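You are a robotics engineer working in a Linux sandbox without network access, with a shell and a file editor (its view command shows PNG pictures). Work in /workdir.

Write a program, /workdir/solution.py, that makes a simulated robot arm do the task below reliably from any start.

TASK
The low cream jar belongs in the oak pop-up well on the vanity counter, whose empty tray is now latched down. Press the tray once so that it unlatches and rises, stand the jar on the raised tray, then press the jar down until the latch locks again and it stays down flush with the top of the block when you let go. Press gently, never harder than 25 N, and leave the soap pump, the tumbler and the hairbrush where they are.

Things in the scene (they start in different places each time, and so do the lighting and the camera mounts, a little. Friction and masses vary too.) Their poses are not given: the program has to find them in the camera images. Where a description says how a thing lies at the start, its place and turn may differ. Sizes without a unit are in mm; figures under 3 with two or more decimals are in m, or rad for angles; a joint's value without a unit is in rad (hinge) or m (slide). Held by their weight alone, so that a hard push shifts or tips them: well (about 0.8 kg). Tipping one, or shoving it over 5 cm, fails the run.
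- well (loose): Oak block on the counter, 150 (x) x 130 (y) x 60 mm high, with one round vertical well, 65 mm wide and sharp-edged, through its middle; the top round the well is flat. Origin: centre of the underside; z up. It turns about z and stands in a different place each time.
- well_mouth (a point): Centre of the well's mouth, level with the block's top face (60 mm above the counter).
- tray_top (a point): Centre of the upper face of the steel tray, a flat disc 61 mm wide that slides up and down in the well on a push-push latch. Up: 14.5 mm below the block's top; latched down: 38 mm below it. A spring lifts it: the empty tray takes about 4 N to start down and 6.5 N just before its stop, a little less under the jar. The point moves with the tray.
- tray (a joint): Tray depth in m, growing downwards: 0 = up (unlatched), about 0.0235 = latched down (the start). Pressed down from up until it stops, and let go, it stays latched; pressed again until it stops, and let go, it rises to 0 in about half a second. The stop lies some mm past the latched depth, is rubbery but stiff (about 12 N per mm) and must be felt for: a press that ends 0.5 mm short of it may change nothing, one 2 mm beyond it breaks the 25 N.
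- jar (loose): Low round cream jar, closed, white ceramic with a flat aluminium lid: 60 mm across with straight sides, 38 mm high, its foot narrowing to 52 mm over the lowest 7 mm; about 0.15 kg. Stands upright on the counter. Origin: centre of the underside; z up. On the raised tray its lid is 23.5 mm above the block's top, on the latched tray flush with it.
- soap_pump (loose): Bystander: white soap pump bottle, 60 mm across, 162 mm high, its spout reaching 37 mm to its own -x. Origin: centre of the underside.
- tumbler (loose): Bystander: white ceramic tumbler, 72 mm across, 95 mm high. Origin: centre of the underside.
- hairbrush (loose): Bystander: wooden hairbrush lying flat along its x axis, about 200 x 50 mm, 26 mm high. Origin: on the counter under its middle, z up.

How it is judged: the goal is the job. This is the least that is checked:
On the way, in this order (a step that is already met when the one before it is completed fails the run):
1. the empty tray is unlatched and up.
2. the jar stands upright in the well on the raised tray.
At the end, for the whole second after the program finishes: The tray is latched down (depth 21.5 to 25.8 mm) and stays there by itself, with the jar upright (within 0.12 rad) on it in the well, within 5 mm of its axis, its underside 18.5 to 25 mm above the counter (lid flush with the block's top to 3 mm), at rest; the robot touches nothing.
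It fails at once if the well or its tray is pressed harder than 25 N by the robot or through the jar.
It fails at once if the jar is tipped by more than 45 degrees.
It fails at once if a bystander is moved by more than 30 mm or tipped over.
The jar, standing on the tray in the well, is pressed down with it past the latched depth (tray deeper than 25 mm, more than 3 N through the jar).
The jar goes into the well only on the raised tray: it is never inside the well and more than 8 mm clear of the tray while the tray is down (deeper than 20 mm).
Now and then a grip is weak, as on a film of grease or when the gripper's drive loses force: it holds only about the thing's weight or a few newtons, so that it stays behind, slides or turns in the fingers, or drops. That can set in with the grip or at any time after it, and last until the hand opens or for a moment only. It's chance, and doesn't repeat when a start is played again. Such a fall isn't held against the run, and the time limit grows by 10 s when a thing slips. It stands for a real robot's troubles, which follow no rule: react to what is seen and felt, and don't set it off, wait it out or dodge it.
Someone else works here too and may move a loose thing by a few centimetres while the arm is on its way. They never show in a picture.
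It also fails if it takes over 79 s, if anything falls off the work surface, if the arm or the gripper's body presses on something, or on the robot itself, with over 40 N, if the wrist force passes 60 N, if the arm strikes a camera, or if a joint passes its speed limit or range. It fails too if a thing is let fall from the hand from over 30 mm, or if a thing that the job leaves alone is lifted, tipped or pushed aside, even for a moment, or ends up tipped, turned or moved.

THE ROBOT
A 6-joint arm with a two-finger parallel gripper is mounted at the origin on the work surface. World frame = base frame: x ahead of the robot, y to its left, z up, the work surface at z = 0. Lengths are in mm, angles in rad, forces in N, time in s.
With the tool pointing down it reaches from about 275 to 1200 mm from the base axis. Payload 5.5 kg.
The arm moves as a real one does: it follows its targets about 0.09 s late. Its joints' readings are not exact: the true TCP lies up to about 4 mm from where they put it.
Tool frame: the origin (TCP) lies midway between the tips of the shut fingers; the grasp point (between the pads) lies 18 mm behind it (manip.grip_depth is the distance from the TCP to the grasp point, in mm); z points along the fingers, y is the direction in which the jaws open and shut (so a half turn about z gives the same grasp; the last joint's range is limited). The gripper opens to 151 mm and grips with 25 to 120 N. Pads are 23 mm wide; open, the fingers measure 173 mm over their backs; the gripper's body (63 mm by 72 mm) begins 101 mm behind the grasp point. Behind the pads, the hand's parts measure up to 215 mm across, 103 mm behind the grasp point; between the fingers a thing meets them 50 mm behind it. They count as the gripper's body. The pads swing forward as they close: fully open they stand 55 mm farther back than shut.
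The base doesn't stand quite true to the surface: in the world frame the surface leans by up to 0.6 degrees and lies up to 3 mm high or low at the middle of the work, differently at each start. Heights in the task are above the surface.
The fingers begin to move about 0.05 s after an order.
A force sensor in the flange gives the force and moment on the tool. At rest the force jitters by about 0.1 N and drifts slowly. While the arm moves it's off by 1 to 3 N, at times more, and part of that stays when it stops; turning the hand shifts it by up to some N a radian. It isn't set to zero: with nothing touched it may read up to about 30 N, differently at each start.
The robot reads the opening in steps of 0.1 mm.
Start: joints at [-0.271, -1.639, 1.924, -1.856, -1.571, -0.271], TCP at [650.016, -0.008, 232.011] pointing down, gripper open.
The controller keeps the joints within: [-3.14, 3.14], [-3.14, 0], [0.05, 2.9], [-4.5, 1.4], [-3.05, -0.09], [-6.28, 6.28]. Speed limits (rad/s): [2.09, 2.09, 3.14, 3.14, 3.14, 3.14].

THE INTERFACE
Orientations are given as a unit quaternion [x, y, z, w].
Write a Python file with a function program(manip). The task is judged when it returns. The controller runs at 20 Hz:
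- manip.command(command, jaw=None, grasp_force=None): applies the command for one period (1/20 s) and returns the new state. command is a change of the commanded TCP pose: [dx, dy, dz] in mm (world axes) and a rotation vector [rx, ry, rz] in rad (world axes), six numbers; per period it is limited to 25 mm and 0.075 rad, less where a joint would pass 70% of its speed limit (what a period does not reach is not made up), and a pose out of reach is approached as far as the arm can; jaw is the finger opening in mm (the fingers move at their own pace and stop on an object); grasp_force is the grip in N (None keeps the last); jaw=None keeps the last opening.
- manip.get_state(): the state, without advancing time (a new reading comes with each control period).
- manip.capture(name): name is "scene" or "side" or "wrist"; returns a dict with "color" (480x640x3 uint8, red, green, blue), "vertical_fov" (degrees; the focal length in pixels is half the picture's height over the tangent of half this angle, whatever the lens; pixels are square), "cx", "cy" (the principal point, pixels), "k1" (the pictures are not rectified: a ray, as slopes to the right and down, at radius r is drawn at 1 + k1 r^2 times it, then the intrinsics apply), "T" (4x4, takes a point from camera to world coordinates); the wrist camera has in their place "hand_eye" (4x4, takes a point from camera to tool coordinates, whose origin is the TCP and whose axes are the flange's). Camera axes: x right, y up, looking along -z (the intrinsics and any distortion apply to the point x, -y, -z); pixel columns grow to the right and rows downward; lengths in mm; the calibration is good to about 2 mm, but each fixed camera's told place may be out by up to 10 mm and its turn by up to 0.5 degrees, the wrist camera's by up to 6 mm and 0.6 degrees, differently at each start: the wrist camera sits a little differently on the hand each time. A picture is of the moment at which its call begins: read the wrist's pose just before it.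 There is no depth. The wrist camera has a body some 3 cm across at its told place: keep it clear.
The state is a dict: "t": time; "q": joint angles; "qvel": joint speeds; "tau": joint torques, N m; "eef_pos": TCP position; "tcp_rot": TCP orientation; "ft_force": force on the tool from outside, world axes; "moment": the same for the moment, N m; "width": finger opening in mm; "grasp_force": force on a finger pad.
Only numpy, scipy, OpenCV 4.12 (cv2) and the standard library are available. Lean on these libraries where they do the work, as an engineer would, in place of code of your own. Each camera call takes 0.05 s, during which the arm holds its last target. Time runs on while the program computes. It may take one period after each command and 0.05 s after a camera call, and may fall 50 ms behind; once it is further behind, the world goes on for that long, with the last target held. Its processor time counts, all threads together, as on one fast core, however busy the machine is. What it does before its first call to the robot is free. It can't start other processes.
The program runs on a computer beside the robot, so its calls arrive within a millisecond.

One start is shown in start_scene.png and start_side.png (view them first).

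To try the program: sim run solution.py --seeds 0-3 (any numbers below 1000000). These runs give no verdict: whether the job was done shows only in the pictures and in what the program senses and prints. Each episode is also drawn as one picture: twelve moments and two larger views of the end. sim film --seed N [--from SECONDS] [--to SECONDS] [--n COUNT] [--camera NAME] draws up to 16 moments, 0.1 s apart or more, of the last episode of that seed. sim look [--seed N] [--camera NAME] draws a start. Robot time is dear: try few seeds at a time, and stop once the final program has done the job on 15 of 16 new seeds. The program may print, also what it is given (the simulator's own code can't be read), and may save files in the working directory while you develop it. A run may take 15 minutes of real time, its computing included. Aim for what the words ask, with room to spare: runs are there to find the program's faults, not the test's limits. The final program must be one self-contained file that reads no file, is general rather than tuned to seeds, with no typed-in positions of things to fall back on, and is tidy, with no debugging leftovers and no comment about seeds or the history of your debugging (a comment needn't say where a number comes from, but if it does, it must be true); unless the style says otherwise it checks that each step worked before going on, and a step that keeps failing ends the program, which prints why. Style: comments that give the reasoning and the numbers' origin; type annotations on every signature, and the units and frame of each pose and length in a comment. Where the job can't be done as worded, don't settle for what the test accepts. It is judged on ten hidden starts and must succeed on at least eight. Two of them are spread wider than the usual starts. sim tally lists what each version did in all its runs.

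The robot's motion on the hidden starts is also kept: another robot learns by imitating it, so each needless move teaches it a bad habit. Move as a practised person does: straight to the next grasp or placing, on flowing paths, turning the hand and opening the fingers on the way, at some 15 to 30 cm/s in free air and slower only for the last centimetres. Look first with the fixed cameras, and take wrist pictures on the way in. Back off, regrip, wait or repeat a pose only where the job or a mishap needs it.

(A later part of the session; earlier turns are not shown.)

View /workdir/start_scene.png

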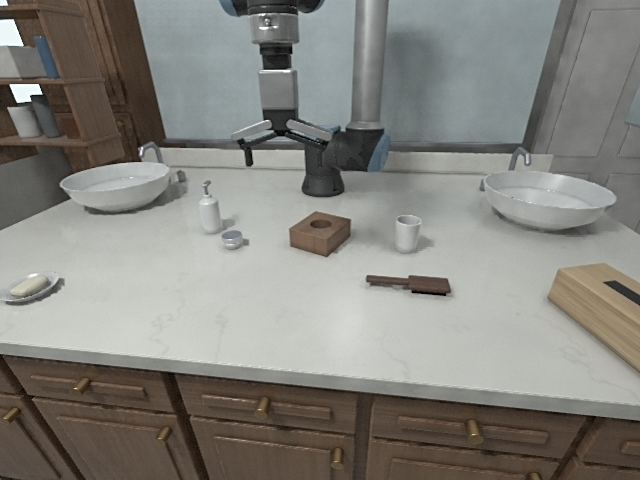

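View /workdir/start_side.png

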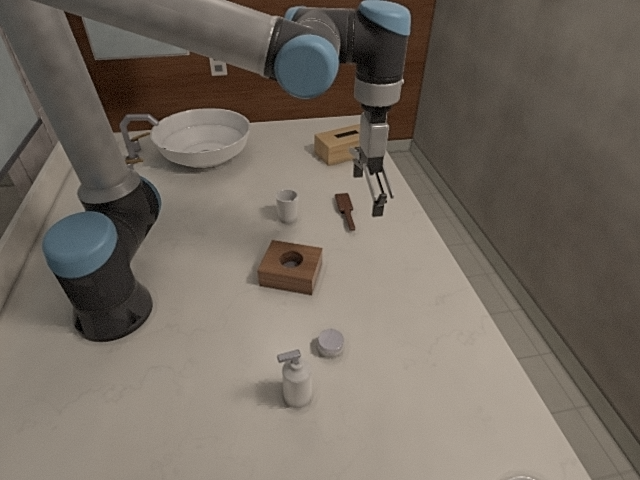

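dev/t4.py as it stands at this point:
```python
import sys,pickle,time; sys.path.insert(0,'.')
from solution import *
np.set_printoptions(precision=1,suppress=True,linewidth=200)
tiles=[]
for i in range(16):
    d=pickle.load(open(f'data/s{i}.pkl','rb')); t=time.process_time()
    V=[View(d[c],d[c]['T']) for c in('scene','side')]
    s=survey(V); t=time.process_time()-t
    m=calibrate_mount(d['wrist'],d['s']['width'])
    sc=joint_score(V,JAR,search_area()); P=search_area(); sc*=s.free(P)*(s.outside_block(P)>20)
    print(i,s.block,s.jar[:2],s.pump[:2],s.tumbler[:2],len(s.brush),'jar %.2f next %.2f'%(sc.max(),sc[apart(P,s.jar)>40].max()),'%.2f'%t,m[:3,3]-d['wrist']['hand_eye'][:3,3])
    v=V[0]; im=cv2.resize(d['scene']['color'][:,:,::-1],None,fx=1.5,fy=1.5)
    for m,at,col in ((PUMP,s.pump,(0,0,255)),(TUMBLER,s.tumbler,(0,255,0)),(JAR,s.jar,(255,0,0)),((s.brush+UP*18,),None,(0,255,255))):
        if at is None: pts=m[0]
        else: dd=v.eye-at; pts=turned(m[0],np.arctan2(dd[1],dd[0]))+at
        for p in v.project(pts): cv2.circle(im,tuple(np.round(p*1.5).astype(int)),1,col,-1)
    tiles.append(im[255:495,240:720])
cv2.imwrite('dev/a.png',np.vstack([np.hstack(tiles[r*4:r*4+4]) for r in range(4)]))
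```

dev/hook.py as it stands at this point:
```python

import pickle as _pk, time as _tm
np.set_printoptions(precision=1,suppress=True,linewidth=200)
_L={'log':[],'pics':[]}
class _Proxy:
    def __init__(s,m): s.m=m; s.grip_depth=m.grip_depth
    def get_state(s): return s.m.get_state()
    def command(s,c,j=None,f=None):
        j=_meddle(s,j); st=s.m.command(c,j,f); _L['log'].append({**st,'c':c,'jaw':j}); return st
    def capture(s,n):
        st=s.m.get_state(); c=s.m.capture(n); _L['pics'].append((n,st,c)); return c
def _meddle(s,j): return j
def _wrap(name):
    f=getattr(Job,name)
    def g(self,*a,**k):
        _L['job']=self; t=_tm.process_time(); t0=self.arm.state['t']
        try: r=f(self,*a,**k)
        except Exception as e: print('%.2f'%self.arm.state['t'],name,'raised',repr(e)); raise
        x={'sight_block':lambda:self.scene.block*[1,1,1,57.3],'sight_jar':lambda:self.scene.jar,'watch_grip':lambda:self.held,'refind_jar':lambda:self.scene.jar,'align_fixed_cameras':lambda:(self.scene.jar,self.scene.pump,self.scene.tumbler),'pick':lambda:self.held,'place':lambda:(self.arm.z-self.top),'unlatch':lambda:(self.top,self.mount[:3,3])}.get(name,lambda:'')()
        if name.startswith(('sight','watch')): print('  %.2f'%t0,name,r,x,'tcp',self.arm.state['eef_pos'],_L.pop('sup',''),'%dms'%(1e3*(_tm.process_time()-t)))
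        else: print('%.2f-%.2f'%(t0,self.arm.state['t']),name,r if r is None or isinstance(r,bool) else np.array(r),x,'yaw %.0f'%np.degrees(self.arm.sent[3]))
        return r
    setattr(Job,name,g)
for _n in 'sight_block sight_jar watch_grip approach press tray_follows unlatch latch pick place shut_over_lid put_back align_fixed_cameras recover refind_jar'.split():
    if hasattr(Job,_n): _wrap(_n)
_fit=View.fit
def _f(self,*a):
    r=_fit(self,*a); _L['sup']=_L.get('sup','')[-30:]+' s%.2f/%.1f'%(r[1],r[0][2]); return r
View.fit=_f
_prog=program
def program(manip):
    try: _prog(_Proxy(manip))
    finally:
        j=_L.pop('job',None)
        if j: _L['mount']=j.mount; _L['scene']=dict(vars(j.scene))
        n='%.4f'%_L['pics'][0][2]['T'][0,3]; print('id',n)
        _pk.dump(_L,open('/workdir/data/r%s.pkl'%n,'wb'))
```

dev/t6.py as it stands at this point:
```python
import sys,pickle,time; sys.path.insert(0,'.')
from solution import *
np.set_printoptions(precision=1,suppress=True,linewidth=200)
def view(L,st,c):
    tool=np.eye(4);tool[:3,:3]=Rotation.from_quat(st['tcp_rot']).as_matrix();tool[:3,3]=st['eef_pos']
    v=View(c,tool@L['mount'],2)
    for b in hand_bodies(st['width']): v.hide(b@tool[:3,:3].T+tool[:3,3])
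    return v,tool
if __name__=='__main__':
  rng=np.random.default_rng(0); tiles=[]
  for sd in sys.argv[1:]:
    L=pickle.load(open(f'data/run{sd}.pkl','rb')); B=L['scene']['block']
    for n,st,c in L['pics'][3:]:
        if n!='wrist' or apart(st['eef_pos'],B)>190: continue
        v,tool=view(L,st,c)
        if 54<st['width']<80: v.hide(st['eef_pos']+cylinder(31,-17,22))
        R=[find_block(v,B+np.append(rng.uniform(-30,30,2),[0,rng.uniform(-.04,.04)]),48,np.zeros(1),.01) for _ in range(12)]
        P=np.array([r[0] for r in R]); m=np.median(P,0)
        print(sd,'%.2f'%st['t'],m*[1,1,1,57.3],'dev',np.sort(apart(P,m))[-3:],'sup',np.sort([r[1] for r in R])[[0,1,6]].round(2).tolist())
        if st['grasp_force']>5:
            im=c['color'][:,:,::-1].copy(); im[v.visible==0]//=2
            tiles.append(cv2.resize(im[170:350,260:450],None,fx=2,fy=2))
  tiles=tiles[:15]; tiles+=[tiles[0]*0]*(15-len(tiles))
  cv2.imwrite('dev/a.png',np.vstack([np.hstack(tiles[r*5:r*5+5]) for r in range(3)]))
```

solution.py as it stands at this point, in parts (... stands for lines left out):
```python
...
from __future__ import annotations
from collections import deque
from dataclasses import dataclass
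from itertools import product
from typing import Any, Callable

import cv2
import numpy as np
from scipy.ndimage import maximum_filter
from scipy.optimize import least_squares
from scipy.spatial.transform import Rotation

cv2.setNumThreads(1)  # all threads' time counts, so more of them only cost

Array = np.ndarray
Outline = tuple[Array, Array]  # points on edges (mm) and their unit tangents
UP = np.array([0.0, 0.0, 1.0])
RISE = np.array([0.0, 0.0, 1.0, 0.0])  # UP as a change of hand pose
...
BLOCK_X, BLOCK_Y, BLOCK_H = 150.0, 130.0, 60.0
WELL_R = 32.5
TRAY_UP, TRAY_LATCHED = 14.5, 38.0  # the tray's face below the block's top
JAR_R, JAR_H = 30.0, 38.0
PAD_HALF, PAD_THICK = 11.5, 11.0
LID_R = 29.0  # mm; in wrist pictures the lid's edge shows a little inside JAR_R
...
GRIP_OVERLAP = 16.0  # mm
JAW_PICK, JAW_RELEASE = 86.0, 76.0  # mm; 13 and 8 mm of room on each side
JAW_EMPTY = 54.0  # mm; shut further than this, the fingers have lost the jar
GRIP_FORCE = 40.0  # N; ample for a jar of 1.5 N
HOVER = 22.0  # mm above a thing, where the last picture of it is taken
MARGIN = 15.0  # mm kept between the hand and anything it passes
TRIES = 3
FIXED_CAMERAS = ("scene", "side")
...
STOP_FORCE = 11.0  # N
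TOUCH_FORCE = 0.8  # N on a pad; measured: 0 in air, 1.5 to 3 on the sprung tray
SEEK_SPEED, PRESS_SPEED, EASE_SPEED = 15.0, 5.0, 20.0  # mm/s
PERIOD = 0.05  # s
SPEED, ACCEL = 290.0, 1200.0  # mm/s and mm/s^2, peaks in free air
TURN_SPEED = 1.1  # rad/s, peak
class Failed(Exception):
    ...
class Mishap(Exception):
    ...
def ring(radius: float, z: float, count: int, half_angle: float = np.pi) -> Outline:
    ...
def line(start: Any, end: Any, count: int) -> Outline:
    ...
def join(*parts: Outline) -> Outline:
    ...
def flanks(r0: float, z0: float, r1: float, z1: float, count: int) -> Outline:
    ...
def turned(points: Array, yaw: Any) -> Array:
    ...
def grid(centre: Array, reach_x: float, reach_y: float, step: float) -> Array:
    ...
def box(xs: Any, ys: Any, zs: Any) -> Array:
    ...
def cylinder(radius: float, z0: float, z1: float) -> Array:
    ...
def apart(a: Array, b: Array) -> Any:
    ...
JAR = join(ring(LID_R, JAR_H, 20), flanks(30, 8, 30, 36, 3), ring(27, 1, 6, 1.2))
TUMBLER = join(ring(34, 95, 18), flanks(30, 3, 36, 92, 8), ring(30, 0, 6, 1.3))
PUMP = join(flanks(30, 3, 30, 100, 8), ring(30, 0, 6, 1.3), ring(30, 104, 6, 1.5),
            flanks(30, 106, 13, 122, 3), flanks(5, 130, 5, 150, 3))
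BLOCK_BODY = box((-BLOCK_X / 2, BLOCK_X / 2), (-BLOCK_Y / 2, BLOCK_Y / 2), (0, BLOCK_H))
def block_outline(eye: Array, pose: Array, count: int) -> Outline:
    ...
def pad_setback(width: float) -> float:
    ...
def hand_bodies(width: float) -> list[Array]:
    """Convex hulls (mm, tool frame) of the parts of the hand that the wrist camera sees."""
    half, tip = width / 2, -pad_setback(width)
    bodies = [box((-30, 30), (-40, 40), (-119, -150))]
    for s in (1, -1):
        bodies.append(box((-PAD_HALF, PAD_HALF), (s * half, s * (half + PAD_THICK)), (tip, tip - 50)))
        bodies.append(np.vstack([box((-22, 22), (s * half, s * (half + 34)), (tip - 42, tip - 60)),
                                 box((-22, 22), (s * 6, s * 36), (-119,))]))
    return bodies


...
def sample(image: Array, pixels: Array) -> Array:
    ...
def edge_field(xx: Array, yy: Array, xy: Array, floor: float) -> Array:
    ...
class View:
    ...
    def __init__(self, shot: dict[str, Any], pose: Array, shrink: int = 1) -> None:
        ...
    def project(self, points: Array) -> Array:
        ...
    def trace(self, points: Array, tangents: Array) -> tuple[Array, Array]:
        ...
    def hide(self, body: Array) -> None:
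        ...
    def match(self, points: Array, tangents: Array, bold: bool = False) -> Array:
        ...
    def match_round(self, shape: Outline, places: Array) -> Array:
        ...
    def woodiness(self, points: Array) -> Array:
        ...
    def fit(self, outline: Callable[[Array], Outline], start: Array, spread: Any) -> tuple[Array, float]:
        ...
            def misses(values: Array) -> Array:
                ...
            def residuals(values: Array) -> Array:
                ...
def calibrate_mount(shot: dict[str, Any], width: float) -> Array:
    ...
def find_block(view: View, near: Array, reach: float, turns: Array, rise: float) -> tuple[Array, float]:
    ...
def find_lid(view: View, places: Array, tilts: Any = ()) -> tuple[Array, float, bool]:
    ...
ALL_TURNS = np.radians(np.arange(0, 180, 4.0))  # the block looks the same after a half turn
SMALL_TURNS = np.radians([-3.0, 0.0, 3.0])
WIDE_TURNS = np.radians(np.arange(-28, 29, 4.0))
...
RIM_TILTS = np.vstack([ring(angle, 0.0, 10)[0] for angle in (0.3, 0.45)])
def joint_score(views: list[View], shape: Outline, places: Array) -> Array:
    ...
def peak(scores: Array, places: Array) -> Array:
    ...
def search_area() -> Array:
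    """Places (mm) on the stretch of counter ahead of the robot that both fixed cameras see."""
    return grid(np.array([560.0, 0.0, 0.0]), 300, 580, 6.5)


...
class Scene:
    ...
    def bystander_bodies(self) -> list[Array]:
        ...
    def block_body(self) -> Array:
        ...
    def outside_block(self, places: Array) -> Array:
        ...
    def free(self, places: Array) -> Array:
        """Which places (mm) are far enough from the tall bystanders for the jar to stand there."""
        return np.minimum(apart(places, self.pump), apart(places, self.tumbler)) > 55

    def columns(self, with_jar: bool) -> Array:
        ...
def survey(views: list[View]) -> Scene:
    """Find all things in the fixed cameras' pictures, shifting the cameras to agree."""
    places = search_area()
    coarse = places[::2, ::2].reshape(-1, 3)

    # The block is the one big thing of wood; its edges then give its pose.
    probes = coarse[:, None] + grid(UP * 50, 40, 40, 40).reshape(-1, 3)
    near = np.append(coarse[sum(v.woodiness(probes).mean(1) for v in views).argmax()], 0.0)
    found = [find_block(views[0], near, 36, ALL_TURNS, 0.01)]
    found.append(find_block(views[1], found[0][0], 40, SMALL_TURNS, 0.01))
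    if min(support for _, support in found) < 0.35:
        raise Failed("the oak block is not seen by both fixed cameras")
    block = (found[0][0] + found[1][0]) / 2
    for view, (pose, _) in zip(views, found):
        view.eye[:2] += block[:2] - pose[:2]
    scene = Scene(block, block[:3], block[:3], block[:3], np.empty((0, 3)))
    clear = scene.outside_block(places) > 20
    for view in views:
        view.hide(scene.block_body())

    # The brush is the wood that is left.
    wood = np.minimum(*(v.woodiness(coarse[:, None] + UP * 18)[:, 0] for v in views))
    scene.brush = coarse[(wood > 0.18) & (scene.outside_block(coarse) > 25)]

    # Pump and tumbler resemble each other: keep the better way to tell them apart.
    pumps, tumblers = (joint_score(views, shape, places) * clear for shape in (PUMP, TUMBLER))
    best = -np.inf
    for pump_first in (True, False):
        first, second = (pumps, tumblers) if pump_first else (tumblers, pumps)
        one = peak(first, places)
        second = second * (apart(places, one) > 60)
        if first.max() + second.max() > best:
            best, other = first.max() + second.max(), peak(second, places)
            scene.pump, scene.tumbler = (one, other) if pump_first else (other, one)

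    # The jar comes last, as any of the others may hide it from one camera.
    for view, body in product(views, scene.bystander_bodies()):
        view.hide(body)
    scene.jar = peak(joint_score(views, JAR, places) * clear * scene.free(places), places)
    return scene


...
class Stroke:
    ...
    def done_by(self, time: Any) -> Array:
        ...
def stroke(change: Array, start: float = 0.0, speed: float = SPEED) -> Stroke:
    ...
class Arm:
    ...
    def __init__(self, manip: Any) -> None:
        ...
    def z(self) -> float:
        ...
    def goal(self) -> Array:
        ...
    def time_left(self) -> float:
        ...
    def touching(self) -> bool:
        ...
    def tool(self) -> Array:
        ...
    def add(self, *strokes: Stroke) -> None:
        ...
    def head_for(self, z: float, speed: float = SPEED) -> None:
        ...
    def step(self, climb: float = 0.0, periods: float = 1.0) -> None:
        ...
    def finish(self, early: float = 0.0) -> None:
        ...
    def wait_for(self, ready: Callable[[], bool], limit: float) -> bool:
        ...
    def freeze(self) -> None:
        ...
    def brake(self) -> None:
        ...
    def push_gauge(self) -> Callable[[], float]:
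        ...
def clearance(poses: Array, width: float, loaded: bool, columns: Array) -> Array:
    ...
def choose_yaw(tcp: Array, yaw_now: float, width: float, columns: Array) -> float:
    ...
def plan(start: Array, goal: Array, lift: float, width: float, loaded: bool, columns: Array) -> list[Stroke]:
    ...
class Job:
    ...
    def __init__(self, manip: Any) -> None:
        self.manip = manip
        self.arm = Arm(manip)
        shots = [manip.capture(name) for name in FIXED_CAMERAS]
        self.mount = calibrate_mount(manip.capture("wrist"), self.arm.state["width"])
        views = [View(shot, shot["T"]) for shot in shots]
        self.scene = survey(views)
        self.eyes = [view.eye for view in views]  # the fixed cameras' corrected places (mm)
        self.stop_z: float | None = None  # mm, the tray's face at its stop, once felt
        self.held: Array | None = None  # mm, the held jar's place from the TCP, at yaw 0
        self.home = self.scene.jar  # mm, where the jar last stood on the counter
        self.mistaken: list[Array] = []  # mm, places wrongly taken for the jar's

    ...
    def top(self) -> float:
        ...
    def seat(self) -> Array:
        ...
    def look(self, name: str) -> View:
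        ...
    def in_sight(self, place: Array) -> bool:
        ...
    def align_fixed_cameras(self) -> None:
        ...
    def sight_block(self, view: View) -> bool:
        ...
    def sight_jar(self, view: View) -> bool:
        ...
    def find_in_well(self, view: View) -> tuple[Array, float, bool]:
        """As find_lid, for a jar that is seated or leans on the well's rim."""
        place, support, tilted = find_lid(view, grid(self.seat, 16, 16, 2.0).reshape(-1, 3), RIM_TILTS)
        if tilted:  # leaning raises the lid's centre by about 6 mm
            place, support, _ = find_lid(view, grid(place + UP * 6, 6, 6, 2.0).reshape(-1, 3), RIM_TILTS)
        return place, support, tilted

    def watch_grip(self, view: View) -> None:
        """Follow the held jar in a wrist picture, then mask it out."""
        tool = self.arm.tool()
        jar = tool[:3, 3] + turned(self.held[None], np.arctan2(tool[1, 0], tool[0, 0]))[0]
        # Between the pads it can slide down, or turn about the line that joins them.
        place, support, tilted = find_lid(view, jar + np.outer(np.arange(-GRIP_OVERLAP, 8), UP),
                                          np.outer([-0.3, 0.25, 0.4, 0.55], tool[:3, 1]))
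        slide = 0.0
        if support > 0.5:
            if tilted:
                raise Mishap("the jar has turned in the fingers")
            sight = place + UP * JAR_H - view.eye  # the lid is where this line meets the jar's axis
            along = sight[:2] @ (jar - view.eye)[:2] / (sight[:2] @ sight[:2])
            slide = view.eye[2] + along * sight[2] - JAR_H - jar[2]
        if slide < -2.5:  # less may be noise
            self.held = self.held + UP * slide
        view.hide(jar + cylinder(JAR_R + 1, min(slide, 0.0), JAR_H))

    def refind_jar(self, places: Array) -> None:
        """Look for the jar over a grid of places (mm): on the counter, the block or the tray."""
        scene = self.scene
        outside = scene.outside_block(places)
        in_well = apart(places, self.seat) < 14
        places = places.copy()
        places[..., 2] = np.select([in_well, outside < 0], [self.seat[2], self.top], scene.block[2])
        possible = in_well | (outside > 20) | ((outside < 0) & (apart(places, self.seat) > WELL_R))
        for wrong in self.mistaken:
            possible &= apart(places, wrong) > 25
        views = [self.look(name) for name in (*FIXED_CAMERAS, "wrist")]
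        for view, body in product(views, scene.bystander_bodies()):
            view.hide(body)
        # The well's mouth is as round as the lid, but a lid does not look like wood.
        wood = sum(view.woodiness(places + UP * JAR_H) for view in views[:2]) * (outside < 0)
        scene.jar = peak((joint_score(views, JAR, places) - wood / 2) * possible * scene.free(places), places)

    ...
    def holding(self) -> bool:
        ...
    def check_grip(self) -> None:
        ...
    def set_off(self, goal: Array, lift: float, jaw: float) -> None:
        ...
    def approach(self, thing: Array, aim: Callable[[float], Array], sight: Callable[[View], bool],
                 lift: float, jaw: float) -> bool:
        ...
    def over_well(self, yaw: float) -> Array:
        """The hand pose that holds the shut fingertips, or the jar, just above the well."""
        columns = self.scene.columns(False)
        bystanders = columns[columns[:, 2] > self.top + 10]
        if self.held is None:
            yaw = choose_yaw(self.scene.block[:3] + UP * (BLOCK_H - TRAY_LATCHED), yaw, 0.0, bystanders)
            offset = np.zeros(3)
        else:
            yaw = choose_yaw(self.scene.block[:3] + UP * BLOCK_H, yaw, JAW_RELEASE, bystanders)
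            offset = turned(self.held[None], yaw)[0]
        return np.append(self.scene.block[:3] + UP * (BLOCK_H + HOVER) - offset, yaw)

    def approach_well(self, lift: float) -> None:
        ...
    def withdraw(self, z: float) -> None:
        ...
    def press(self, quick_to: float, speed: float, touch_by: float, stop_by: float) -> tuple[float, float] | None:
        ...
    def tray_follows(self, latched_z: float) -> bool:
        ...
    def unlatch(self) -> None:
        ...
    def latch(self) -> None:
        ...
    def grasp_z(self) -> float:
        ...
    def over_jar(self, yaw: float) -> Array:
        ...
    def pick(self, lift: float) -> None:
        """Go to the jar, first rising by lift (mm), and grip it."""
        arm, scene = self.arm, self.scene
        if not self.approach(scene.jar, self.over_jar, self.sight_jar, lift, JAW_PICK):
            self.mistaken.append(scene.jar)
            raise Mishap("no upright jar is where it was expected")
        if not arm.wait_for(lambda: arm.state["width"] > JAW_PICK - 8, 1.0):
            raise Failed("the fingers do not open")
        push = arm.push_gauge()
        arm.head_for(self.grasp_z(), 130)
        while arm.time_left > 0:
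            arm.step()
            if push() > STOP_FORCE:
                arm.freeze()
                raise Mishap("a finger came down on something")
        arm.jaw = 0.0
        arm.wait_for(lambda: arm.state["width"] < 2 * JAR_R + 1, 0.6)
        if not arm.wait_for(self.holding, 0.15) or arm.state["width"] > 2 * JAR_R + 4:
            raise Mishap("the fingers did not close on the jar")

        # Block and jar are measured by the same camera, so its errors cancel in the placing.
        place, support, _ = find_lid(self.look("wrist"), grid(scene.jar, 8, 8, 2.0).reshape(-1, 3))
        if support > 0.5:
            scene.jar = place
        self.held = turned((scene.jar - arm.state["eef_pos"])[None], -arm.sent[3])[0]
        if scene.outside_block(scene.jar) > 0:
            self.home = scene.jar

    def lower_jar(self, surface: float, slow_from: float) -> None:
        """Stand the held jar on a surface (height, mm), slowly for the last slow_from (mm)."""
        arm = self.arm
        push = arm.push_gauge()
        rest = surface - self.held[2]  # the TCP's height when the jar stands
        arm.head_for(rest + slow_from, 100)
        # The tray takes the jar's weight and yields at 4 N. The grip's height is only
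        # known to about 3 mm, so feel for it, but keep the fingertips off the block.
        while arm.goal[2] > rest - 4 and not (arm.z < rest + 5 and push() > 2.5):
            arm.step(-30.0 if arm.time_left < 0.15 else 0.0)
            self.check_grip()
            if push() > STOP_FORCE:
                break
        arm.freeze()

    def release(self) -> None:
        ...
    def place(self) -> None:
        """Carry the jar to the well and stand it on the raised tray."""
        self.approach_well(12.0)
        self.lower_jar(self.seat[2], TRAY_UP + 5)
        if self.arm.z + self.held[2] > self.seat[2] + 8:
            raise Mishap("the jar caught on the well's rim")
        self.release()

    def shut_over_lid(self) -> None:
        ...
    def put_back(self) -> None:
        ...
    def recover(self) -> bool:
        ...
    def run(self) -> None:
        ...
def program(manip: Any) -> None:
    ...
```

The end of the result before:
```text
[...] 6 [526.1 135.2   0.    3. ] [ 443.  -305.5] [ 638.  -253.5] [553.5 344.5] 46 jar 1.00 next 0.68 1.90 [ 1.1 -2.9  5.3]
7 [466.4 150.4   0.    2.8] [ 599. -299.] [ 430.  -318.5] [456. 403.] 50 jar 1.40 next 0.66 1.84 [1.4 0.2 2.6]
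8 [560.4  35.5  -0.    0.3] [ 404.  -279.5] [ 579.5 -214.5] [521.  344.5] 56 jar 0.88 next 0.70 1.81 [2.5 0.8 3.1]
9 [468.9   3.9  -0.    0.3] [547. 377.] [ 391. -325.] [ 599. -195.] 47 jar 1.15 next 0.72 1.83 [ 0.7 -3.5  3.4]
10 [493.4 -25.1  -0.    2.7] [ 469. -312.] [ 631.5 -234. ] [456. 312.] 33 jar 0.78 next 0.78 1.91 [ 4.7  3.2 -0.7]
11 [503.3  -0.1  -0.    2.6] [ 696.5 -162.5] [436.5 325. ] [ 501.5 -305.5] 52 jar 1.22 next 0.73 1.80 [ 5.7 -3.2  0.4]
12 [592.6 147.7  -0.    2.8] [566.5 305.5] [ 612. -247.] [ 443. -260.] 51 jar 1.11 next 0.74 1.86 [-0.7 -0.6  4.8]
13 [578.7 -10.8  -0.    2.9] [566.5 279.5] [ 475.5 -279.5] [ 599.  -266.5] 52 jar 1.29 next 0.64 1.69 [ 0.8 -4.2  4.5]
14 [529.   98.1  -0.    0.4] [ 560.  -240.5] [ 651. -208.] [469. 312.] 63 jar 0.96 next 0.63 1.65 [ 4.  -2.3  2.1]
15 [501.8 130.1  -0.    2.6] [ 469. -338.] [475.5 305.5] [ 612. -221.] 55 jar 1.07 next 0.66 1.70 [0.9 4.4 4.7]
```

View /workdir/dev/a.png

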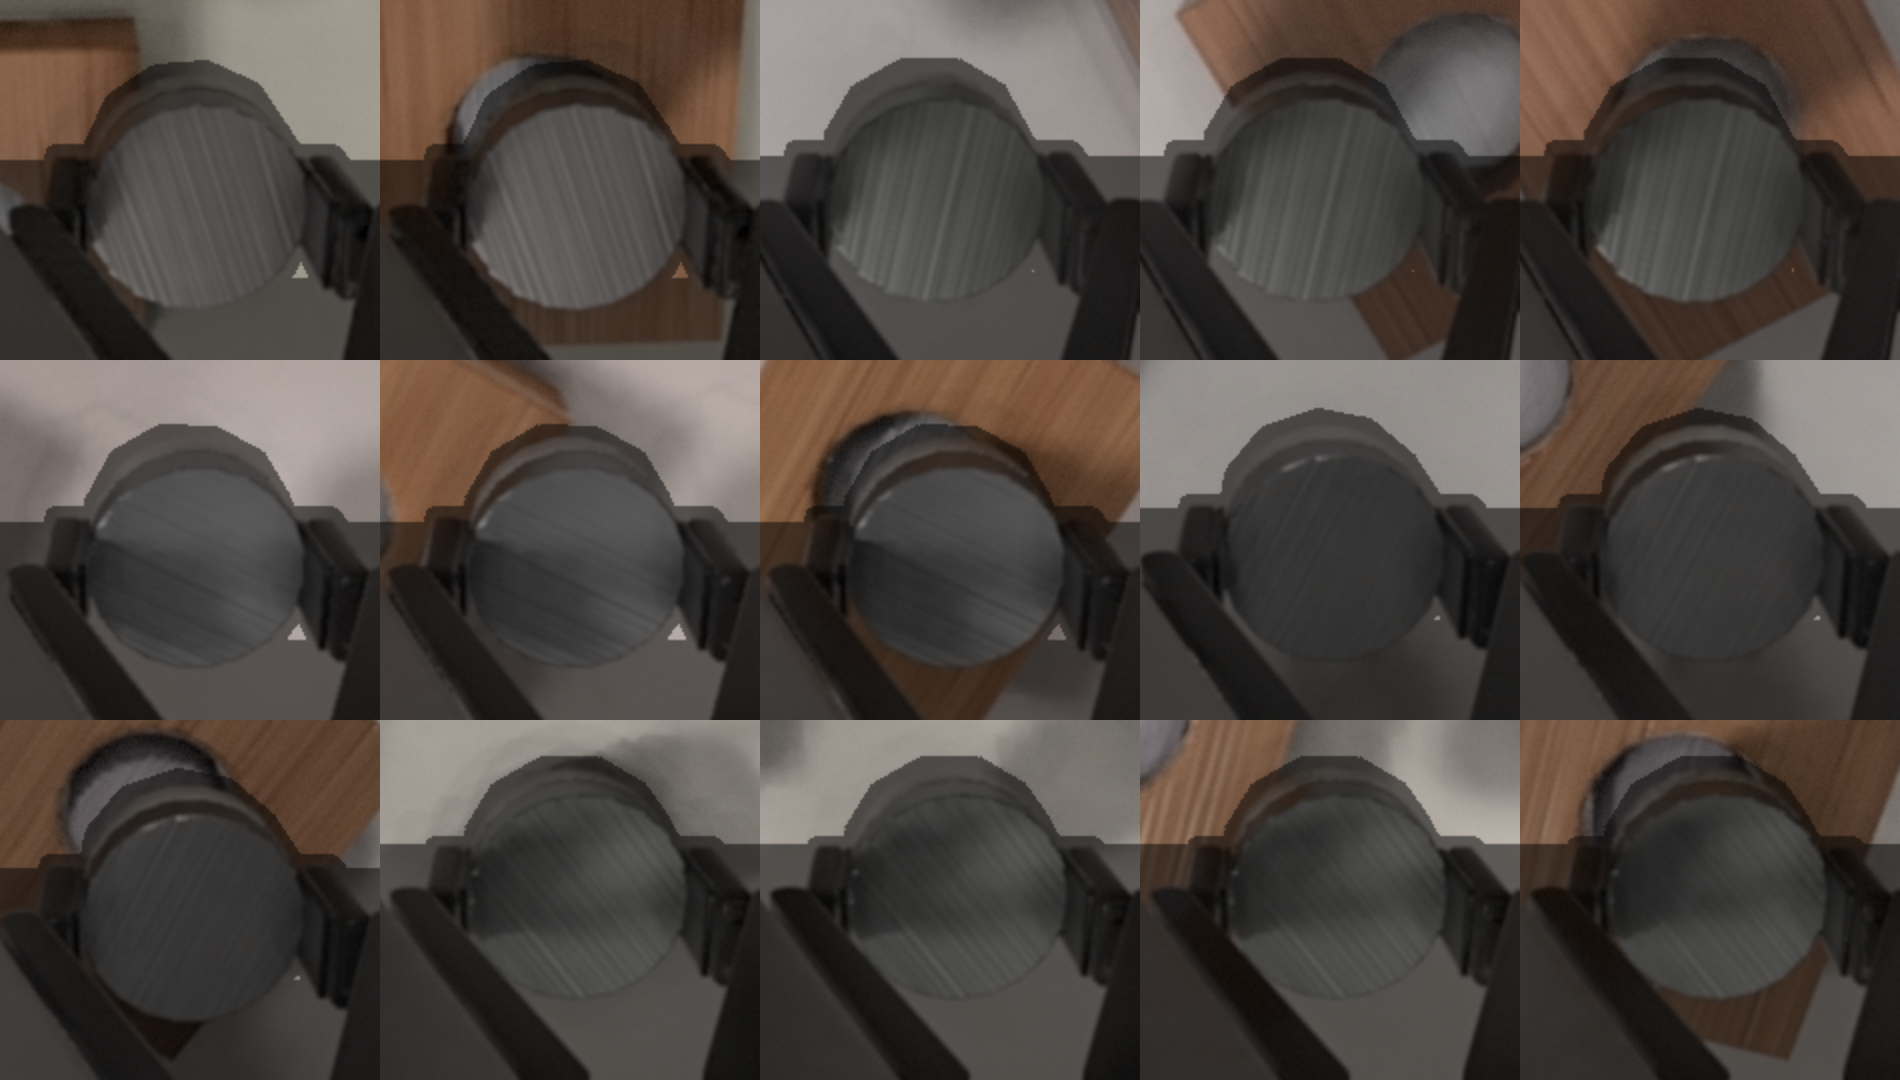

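```bash
cd /workdir; export OMP_NUM_THREADS=1; python3 - <<'E'
s=open('solution.py').read()
a=s.index("    bodies = [box((-30, 30)"); b=s.index("    return bodies")
s=s[:a]+'''    bodies = [box((-21, 21), (-36, 36), (-112, -150))]
    for s in (1, -1):
        bodies.append(box((-PAD_HALF, PAD_HALF), (s * half, s * (half + PAD_THICK)), (tip, tip - 50)))
        # The links from the pad to the body: a thin inner pair and a wide outer pair.
        for deep, inner, outer, root in ((14, 2, 14, 11), (21, 12, 31, 18)):
            bodies.append(np.vstack([box((-deep, deep), (s * (half + inner), s * (half + outer)), (tip - 48,)),
                                     box((-deep, deep), (s * root, s * (root + 19)), (-119,))]))
'''+s[b:]
open('solution.py','w').write(s)
E
cat > dev/t7.py <<'E'
import sys; sys.path.insert(0,'dev')
from t6 import *
L=pickle.load(open(f'data/run5.pkl','rb')); T=[]
W=[p for p in L['pics'] if p[0]=='wrist']
for n,st,c in [W[0],W[1],W[2],W[4],W[6],W[-1]]:
    v,_=view(L,st,c); im=c['color'][:,:,::-1].copy()
    cs,_=cv2.findContours(1-v.visible,cv2.RETR_LIST,cv2.CHAIN_APPROX_NONE); cv2.drawContours(im,cs,-1,(0,255,0)); T.append(im[170:])
cv2.imwrite('dev/a.png',np.vstack([np.hstack(T[:3]),np.hstack(T[3:])]))
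for i in range(16):
    d=pickle.load(open(f'data/s{i}.pkl','rb'))
    V=[View(d[c],d[c]['T']) for c in('scene','side')]; s=survey(V); P=search_area()
    S=[maximum_filter(v.match_round(JAR,P),3) for v in V]; sc=sum(S)*s.free(P)*(s.outside_block(P)>20); o=[]
    for k in range(4):
        j=np.unravel_index(sc.argmax(),sc.shape); o.append('%s %.2f+%.2f'%(P[j][:2].round(),S[0][j],S[1][j])); sc*=apart(P,P[j])>40
    print(i,*o,sep=' | ')
E
python3 dev/t7.py
```

View /workdir/dev/a.png

```text
0 | [ 547. -176.] 0.57+0.60 | [736. 344.] 0.48+0.19 | [664. 117.] 0.24+0.37 | [651.  13.] 0.34+0.27
1 | [404. 436.] 0.48+0.70 | [748. 325.] 0.34+0.25 | [378. 182.] 0.29+0.30 | [ 599. -280.] 0.22+0.36
2 | [ 436. -240.] 0.48+0.69 | [476. 286.] 0.25+0.45 | [ 436. -306.] 0.19+0.49 | [365. -98.] 0.29+0.36
3 | [ 502. -188.] 0.65+0.50 | [788. 351.] 0.41+0.25 | [ 807. -578.] 0.40+0.25 | [ 462. -364.] 0.22+0.36
4 | [469. 442.] 0.59+0.68 | [534. 136.] 0.33+0.30 | [430.  -6.] 0.29+0.32 | [716. 318.] 0.37+0.23
5 | [ 514. -195.] 0.54+0.71 | [ 514. -260.] 0.23+0.39 | [ 573. -110.] 0.25+0.37 | [729. 344.] 0.33+0.29
6 | [ 436. -312.] 0.54+0.45 | [729. 396.] 0.37+0.31 | [ 807. -578.] 0.42+0.20 | [644. 338.] 0.44+0.12
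7 | [ 599. -306.] 0.69+0.71 | [716. 325.] 0.35+0.30 | [ 554. -332.] 0.25+0.36 | [ 326. -396.] 0.25+0.35
8 | [ 404. -286.] 0.26+0.61 | [ 644. -182.] 0.37+0.32 | [716. 306.] 0.36+0.33 | [573. 377.] 0.27+0.31
9 | [540. 377.] 0.62+0.54 | [ 807. -578.] 0.49+0.23 | [521. -72.] 0.32+0.31 | [ 410. -377.] 0.20+0.42
10 | [ 462. -312.] 0.32+0.47 | [ 814. -572.] 0.53+0.24 | [592. -65.] 0.30+0.29 | [703. 390.] 0.24+0.32
11 | [ 690. -162.] 0.64+0.58 | [755. 318.] 0.41+0.32 | [ 573. -299.] 0.25+0.38 | [580. -58.] 0.32+0.29
12 | [566. 306.] 0.52+0.59 | [ 794. -578.] 0.47+0.27 | [703. 377.] 0.33+0.34 | [618. 292.] 0.33+0.29
13 | [560. 273.] 0.63+0.66 | [ 534. -344.] 0.30+0.33 | [ 807. -578.] 0.49+0.14 | [ 476. -403.] 0.19+0.44
14 | [ 560. -240.] 0.27+0.69 | [722. 325.] 0.23+0.40 | [ 807. -578.] 0.44+0.16 | [398. 312.] 0.25+0.34
15 | [ 476. -332.] 0.47+0.60 | [716. 325.] 0.36+0.30 | [ 554. -221.] 0.21+0.45 | [ 632. -156.] 0.37+0.24
```

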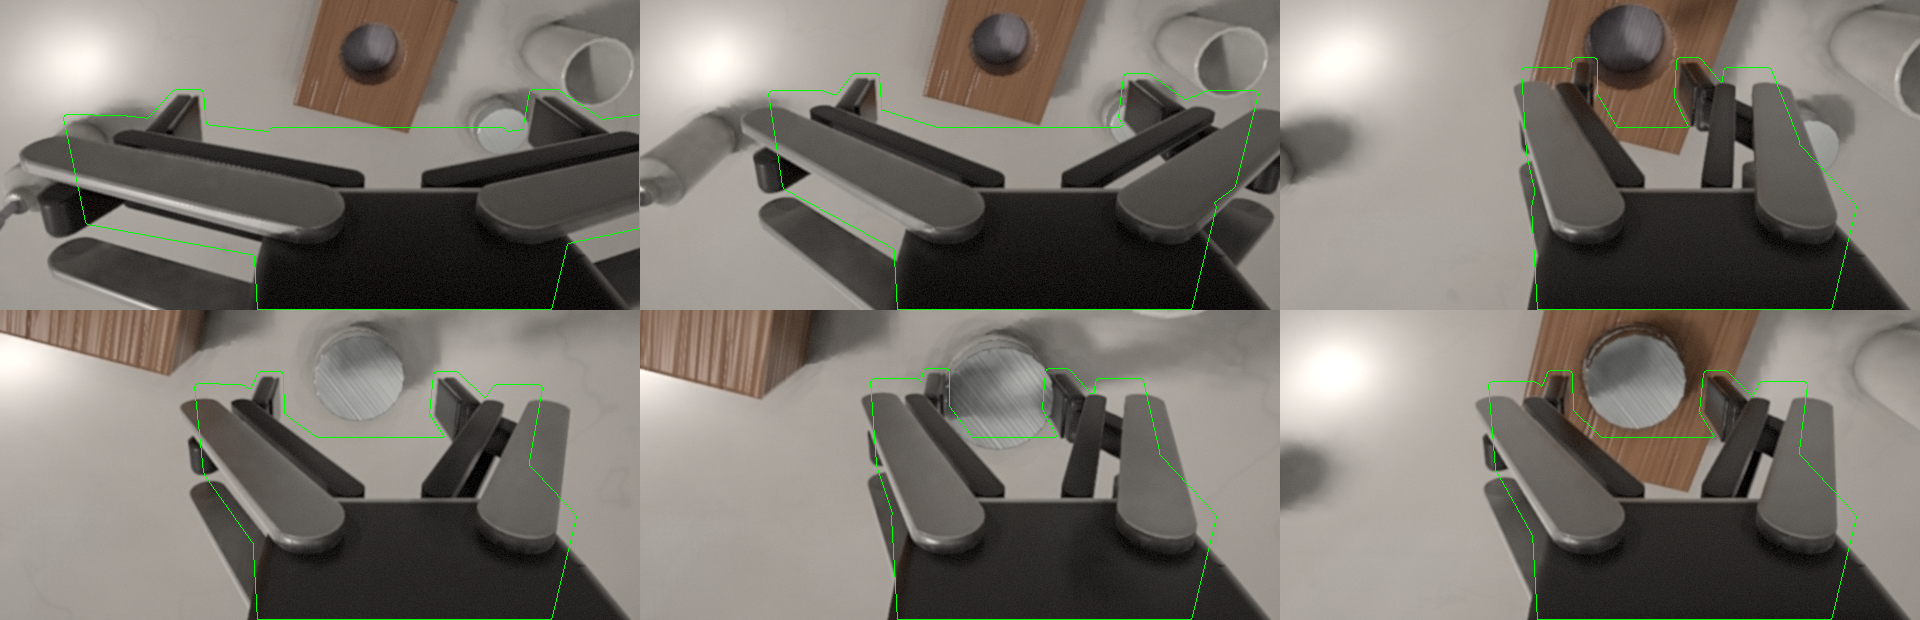

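```bash
cd /workdir; export OMP_NUM_THREADS=1; python3 - <<'E'
s=open('solution.py').read()
def rep(a,b):
    global s
    assert s.count(a)==1,(a,s.count(a)); s=s.replace(a,b)
rep("box((-21, 21), (-36, 36), (-112, -150))","box((-16, 16), (-36, 36), (-134, -170))")
rep("((14, 2, 14, 11), (21, 12, 31, 18))","((14, 3, 14, 10), (21, 13, 34, 18))")
rep("(tip - 48,)","(tip - 54,)")
rep("(s * root, s * (root + 19)), (-119,)","(s * root, s * (root + 19)), (-134,)")
rep('''"""Convex hulls (mm, tool frame) of the parts of the hand that the wrist camera sees."""''','''"""Convex hulls (mm, tool frame) of the hand's parts, fitted to their outline in wrist pictures."""''')
rep('''"""Places (mm) on the stretch of counter ahead of the robot that both fixed cameras see."""
    return grid(np.array([560.0, 0.0, 0.0]), 300, 580, 6.5)''','''"""Places (mm) on the open stretch of counter ahead of the robot, between its fittings."""
    return grid(np.array([560.0, 30.0, 0.0]), 300, 545, 6.5)''')
rep('''        """Which places (mm) are far enough from the tall bystanders for the jar to stand there."""
        return np.minimum(apart(places, self.pump), apart(places, self.tumbler)) > 55''','''        """Which places (mm) are far enough from the bystanders for the jar to stand there."""
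        to_brush = cKDTree(self.brush[:, :2]).query(places[..., :2])[0]
        return (apart(places, self.pump) > 55) & (apart(places, self.tumbler) > 55) & (to_brush > 20)''')
rep("from scipy.spatial.transform","from scipy.spatial import cKDTree\nfrom scipy.spatial.transform")
rep('''    scene.brush = coarse[(wood > 0.18) & (scene.outside_block(coarse) > 25)]''','''    wood *= np.minimum(*(sample(v.visible, v.project(coarse[:, None] + UP * 18))[:, 0] for v in views))
    scene.brush = coarse[wood > 0.18]''')
# grip watch
a=s.index("    def watch_grip("); b=s.index("    def refind_jar(")
s=s[:a]+'''    def watch_grip(self, view: View) -> None:
        """Check the held jar in a wrist picture, then mask it out."""
        tool = self.arm.tool()
        jar = tool[:3, 3] + turned(self.held[None], np.arctan2(tool[1, 0], tool[0, 0]))[0]
        # Between the pads it can slide down, or turn about the line that joins them.
        place, support, tilted = find_lid(view, jar + np.outer(np.arange(-GRIP_OVERLAP, 8), UP),
                                          np.outer([-0.3, 0.25, 0.4, 0.55], tool[:3, 1]))
        if support > 0.6:
            if tilted:
                raise Mishap("the jar has turned in the fingers")
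            sight = place + UP * JAR_H - view.eye  # the lid is where this line meets the jar's axis
            along = sight[:2] @ (jar - view.eye)[:2] / (sight[:2] @ sight[:2])
            drop = jar[2] + JAR_H - (view.eye[2] + along * sight[2])
            self.slid = min(drop, GRIP_OVERLAP) if drop > 4 else 0.0  # less may be noise
        view.hide(jar + cylinder(JAR_R + 1, -self.slid, JAR_H))

'''+s[b:]
rep('''        self.home = self''','''        self.slid = 0.0  # mm that the held jar seems to have slid down since
        self.home = self''')
rep("offset = turned(self.held[None], yaw)[0]\n        return np.append(self.scene.block","offset = turned(self.held[None], yaw)[0] - UP * self.slid\n        return np.append(self.scene.block")
rep("-arm.sent[3])[0]\n","-arm.sent[3])[0]\n        self.slid = 0.0\n")
rep("arm.head_for(rest + slow_from, 100)","arm.head_for(rest + self.slid + slow_from, 100)")
rep('''        # The tray takes the jar's weight and yields at 4 N. The grip's height is only
        # known to about 3 mm, so feel for it, but keep the fingertips off the block.
        while arm.goal[2] > rest - 4 and not (arm.z < rest + 5 and push() > 2.5):''','''        # The tray takes the jar's weight and yields at 4 N, so feel for 2.5 N. The grip's
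        # height is known to about 3 mm; 4 mm past it, the fingertips still clear the block.
        while arm.goal[2] > rest - 4 and not (arm.z < rest + 5 + self.slid / 2 and push() > 2.5):''')
rep("if self.arm.z + self.held[2] > self.seat[2] + 8:","if self.arm.z + self.held[2] > self.seat[2] + 7 + self.slid / 2:")
open('solution.py','w').write(s)
h=open('dev/hook.py').read()
h=h.replace("'watch_grip':lambda:self.held","'watch_grip':lambda:round(self.slid,1)")
open('dev/hook.py','w').write(h)
E
python3 dev/t7.py | cut -c1-70; cat > dev/t8.py <<'E'
import sys; sys.path.insert(0,'dev')
from t6 import *
for sd in sys.argv[1:]:
    L=pickle.load(open(f'data/run{sd}.pkl','rb')); o=[]
    for n,st,c in L['pics'][3:]:
        if n!='wrist' or st['grasp_force']<10: continue
        v,tool=view(L,st,c); jar=tool[:3,3]-UP*16.4
        p,sup,_=find_lid(v,grid(jar,8,8,2.).reshape(-1,3))
        p2,sup2,tl=find_lid(v,jar+np.outer(np.arange(-16,8),UP),np.outer([-0.3, 0.25, 0.4, 0.55], tool[:3, 1]))
        o.append('%s %.2f (%.0f %.2f %d)'%(((p-jar)@tool[:3,:3])[:2],sup,p2[2]-jar[2],sup2,tl))
    print(sd,*o,sep=' | ')
E
python3 dev/t8.py 0 1 2 3 5
```

View /workdir/dev/a.png

```text
0 | [ 547. -178.] 0.55+0.60 | [651.  10.] 0.34+0.30 | [560. -22.] 0.33
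1 | [404. 433.] 0.46+0.70 | [398. 192.] 0.29+0.30 | [528.  69.] 0.22+0
2 | [ 436. -243.] 0.49+0.71 | [476. 284.] 0.26+0.46 | [ 436. -288.] 0.
3 | [ 508. -191.] 0.65+0.53 | [ 462. -366.] 0.23+0.33 | [502. 258.] 0.
4 | [469. 446.] 0.59+0.68 | [540. 134.] 0.31+0.29 | [417.  -9.] 0.28+0
5 | [ 508. -198.] 0.52+0.69 | [ 560. -106.] 0.26+0.40 | [ 514. -262.] 
6 | [ 436. -308.] 0.54+0.47 | [644. 342.] 0.39+0.13 | [ 599. -288.] 0.
7 | [ 599. -302.] 0.72+0.67 | [ 573. -334.] 0.21+0.43 | [ 326. -392.] 
8 | [ 404. -282.] 0.27+0.60 | [ 644. -178.] 0.37+0.31 | [573. 381.] 0.
9 | [540. 374.] 0.63+0.52 | [528. -68.] 0.32+0.32 | [ 410. -373.] 0.20
10 | [ 462. -314.] 0.31+0.45 | [592. -68.] 0.31+0.29 | [430. -94.] 0.3
11 | [ 690. -165.] 0.61+0.61 | [580. -61.] 0.31+0.30 | [534.  82.] 0.3
12 | [566. 303.] 0.50+0.60 | [ 430. -198.] 0.25+0.38 | [ 599. -191.] 0
13 | [560. 270.] 0.68+0.66 | [ 462. -366.] 0.25+0.41 | [ 618. -113.] 0
14 | [ 554. -243.] 0.27+0.72 | [398. 310.] 0.25+0.34 | [ 658. -152.] 0
15 | [ 469. -334.] 0.45+0.63 | [ 554. -224.] 0.23+0.43 | [ 632. -152.]
0 | [ 0.2 -0.4] 0.74 (1 0.79 0) | [ 0.  -0.6] 0.82 (0 0.82 0) | [ 0.1 -0.3] 0.84 (0 0.84 0)
1 | [0.2 0.2] 0.95 (0 0.95 0) | [0.5 0. ] 0.83 (0 0.83 0) | [ 1.1 -0.8] 0.88 (-1 0.90 0) | [1.1 0.2] 0.64 (-1 0.64 0) | [ 1.  -0.2] 0.92 (-1 0.82 0) | [ 0.9 -0.1] 0.97 (-1 0.97 0)
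2 | [-0.1 -0.1] 0.76 (-1 0.79 0) | [-0.1 -0.1] 0.89 (0 0.89 0) | [ 0.  -0.5] 0.87 (0 0.87 0) | [ 0.7 -0.3] 1.00 (-4 1.00 0)
3 | [ 0.1 -0.2] 0.86 (0 0.74 0) | [-0.3 -0.1] 0.80 (0 0.68 0) | [0.2 0.3] 0.81 (0 0.83 0) | [-0.3 -0. ] 0.81 (0 0.81 0)
5 | [ 0.2 -0.7] 0.69 (-3 0.77 0) | [-0.  -1.3] 0.79 (-3 0.79 0) | [-0.6 -0.1] 0.80 (2 0.86 0) | [-0.2 -0. ] 0.97 (-3 0.91 0)
```

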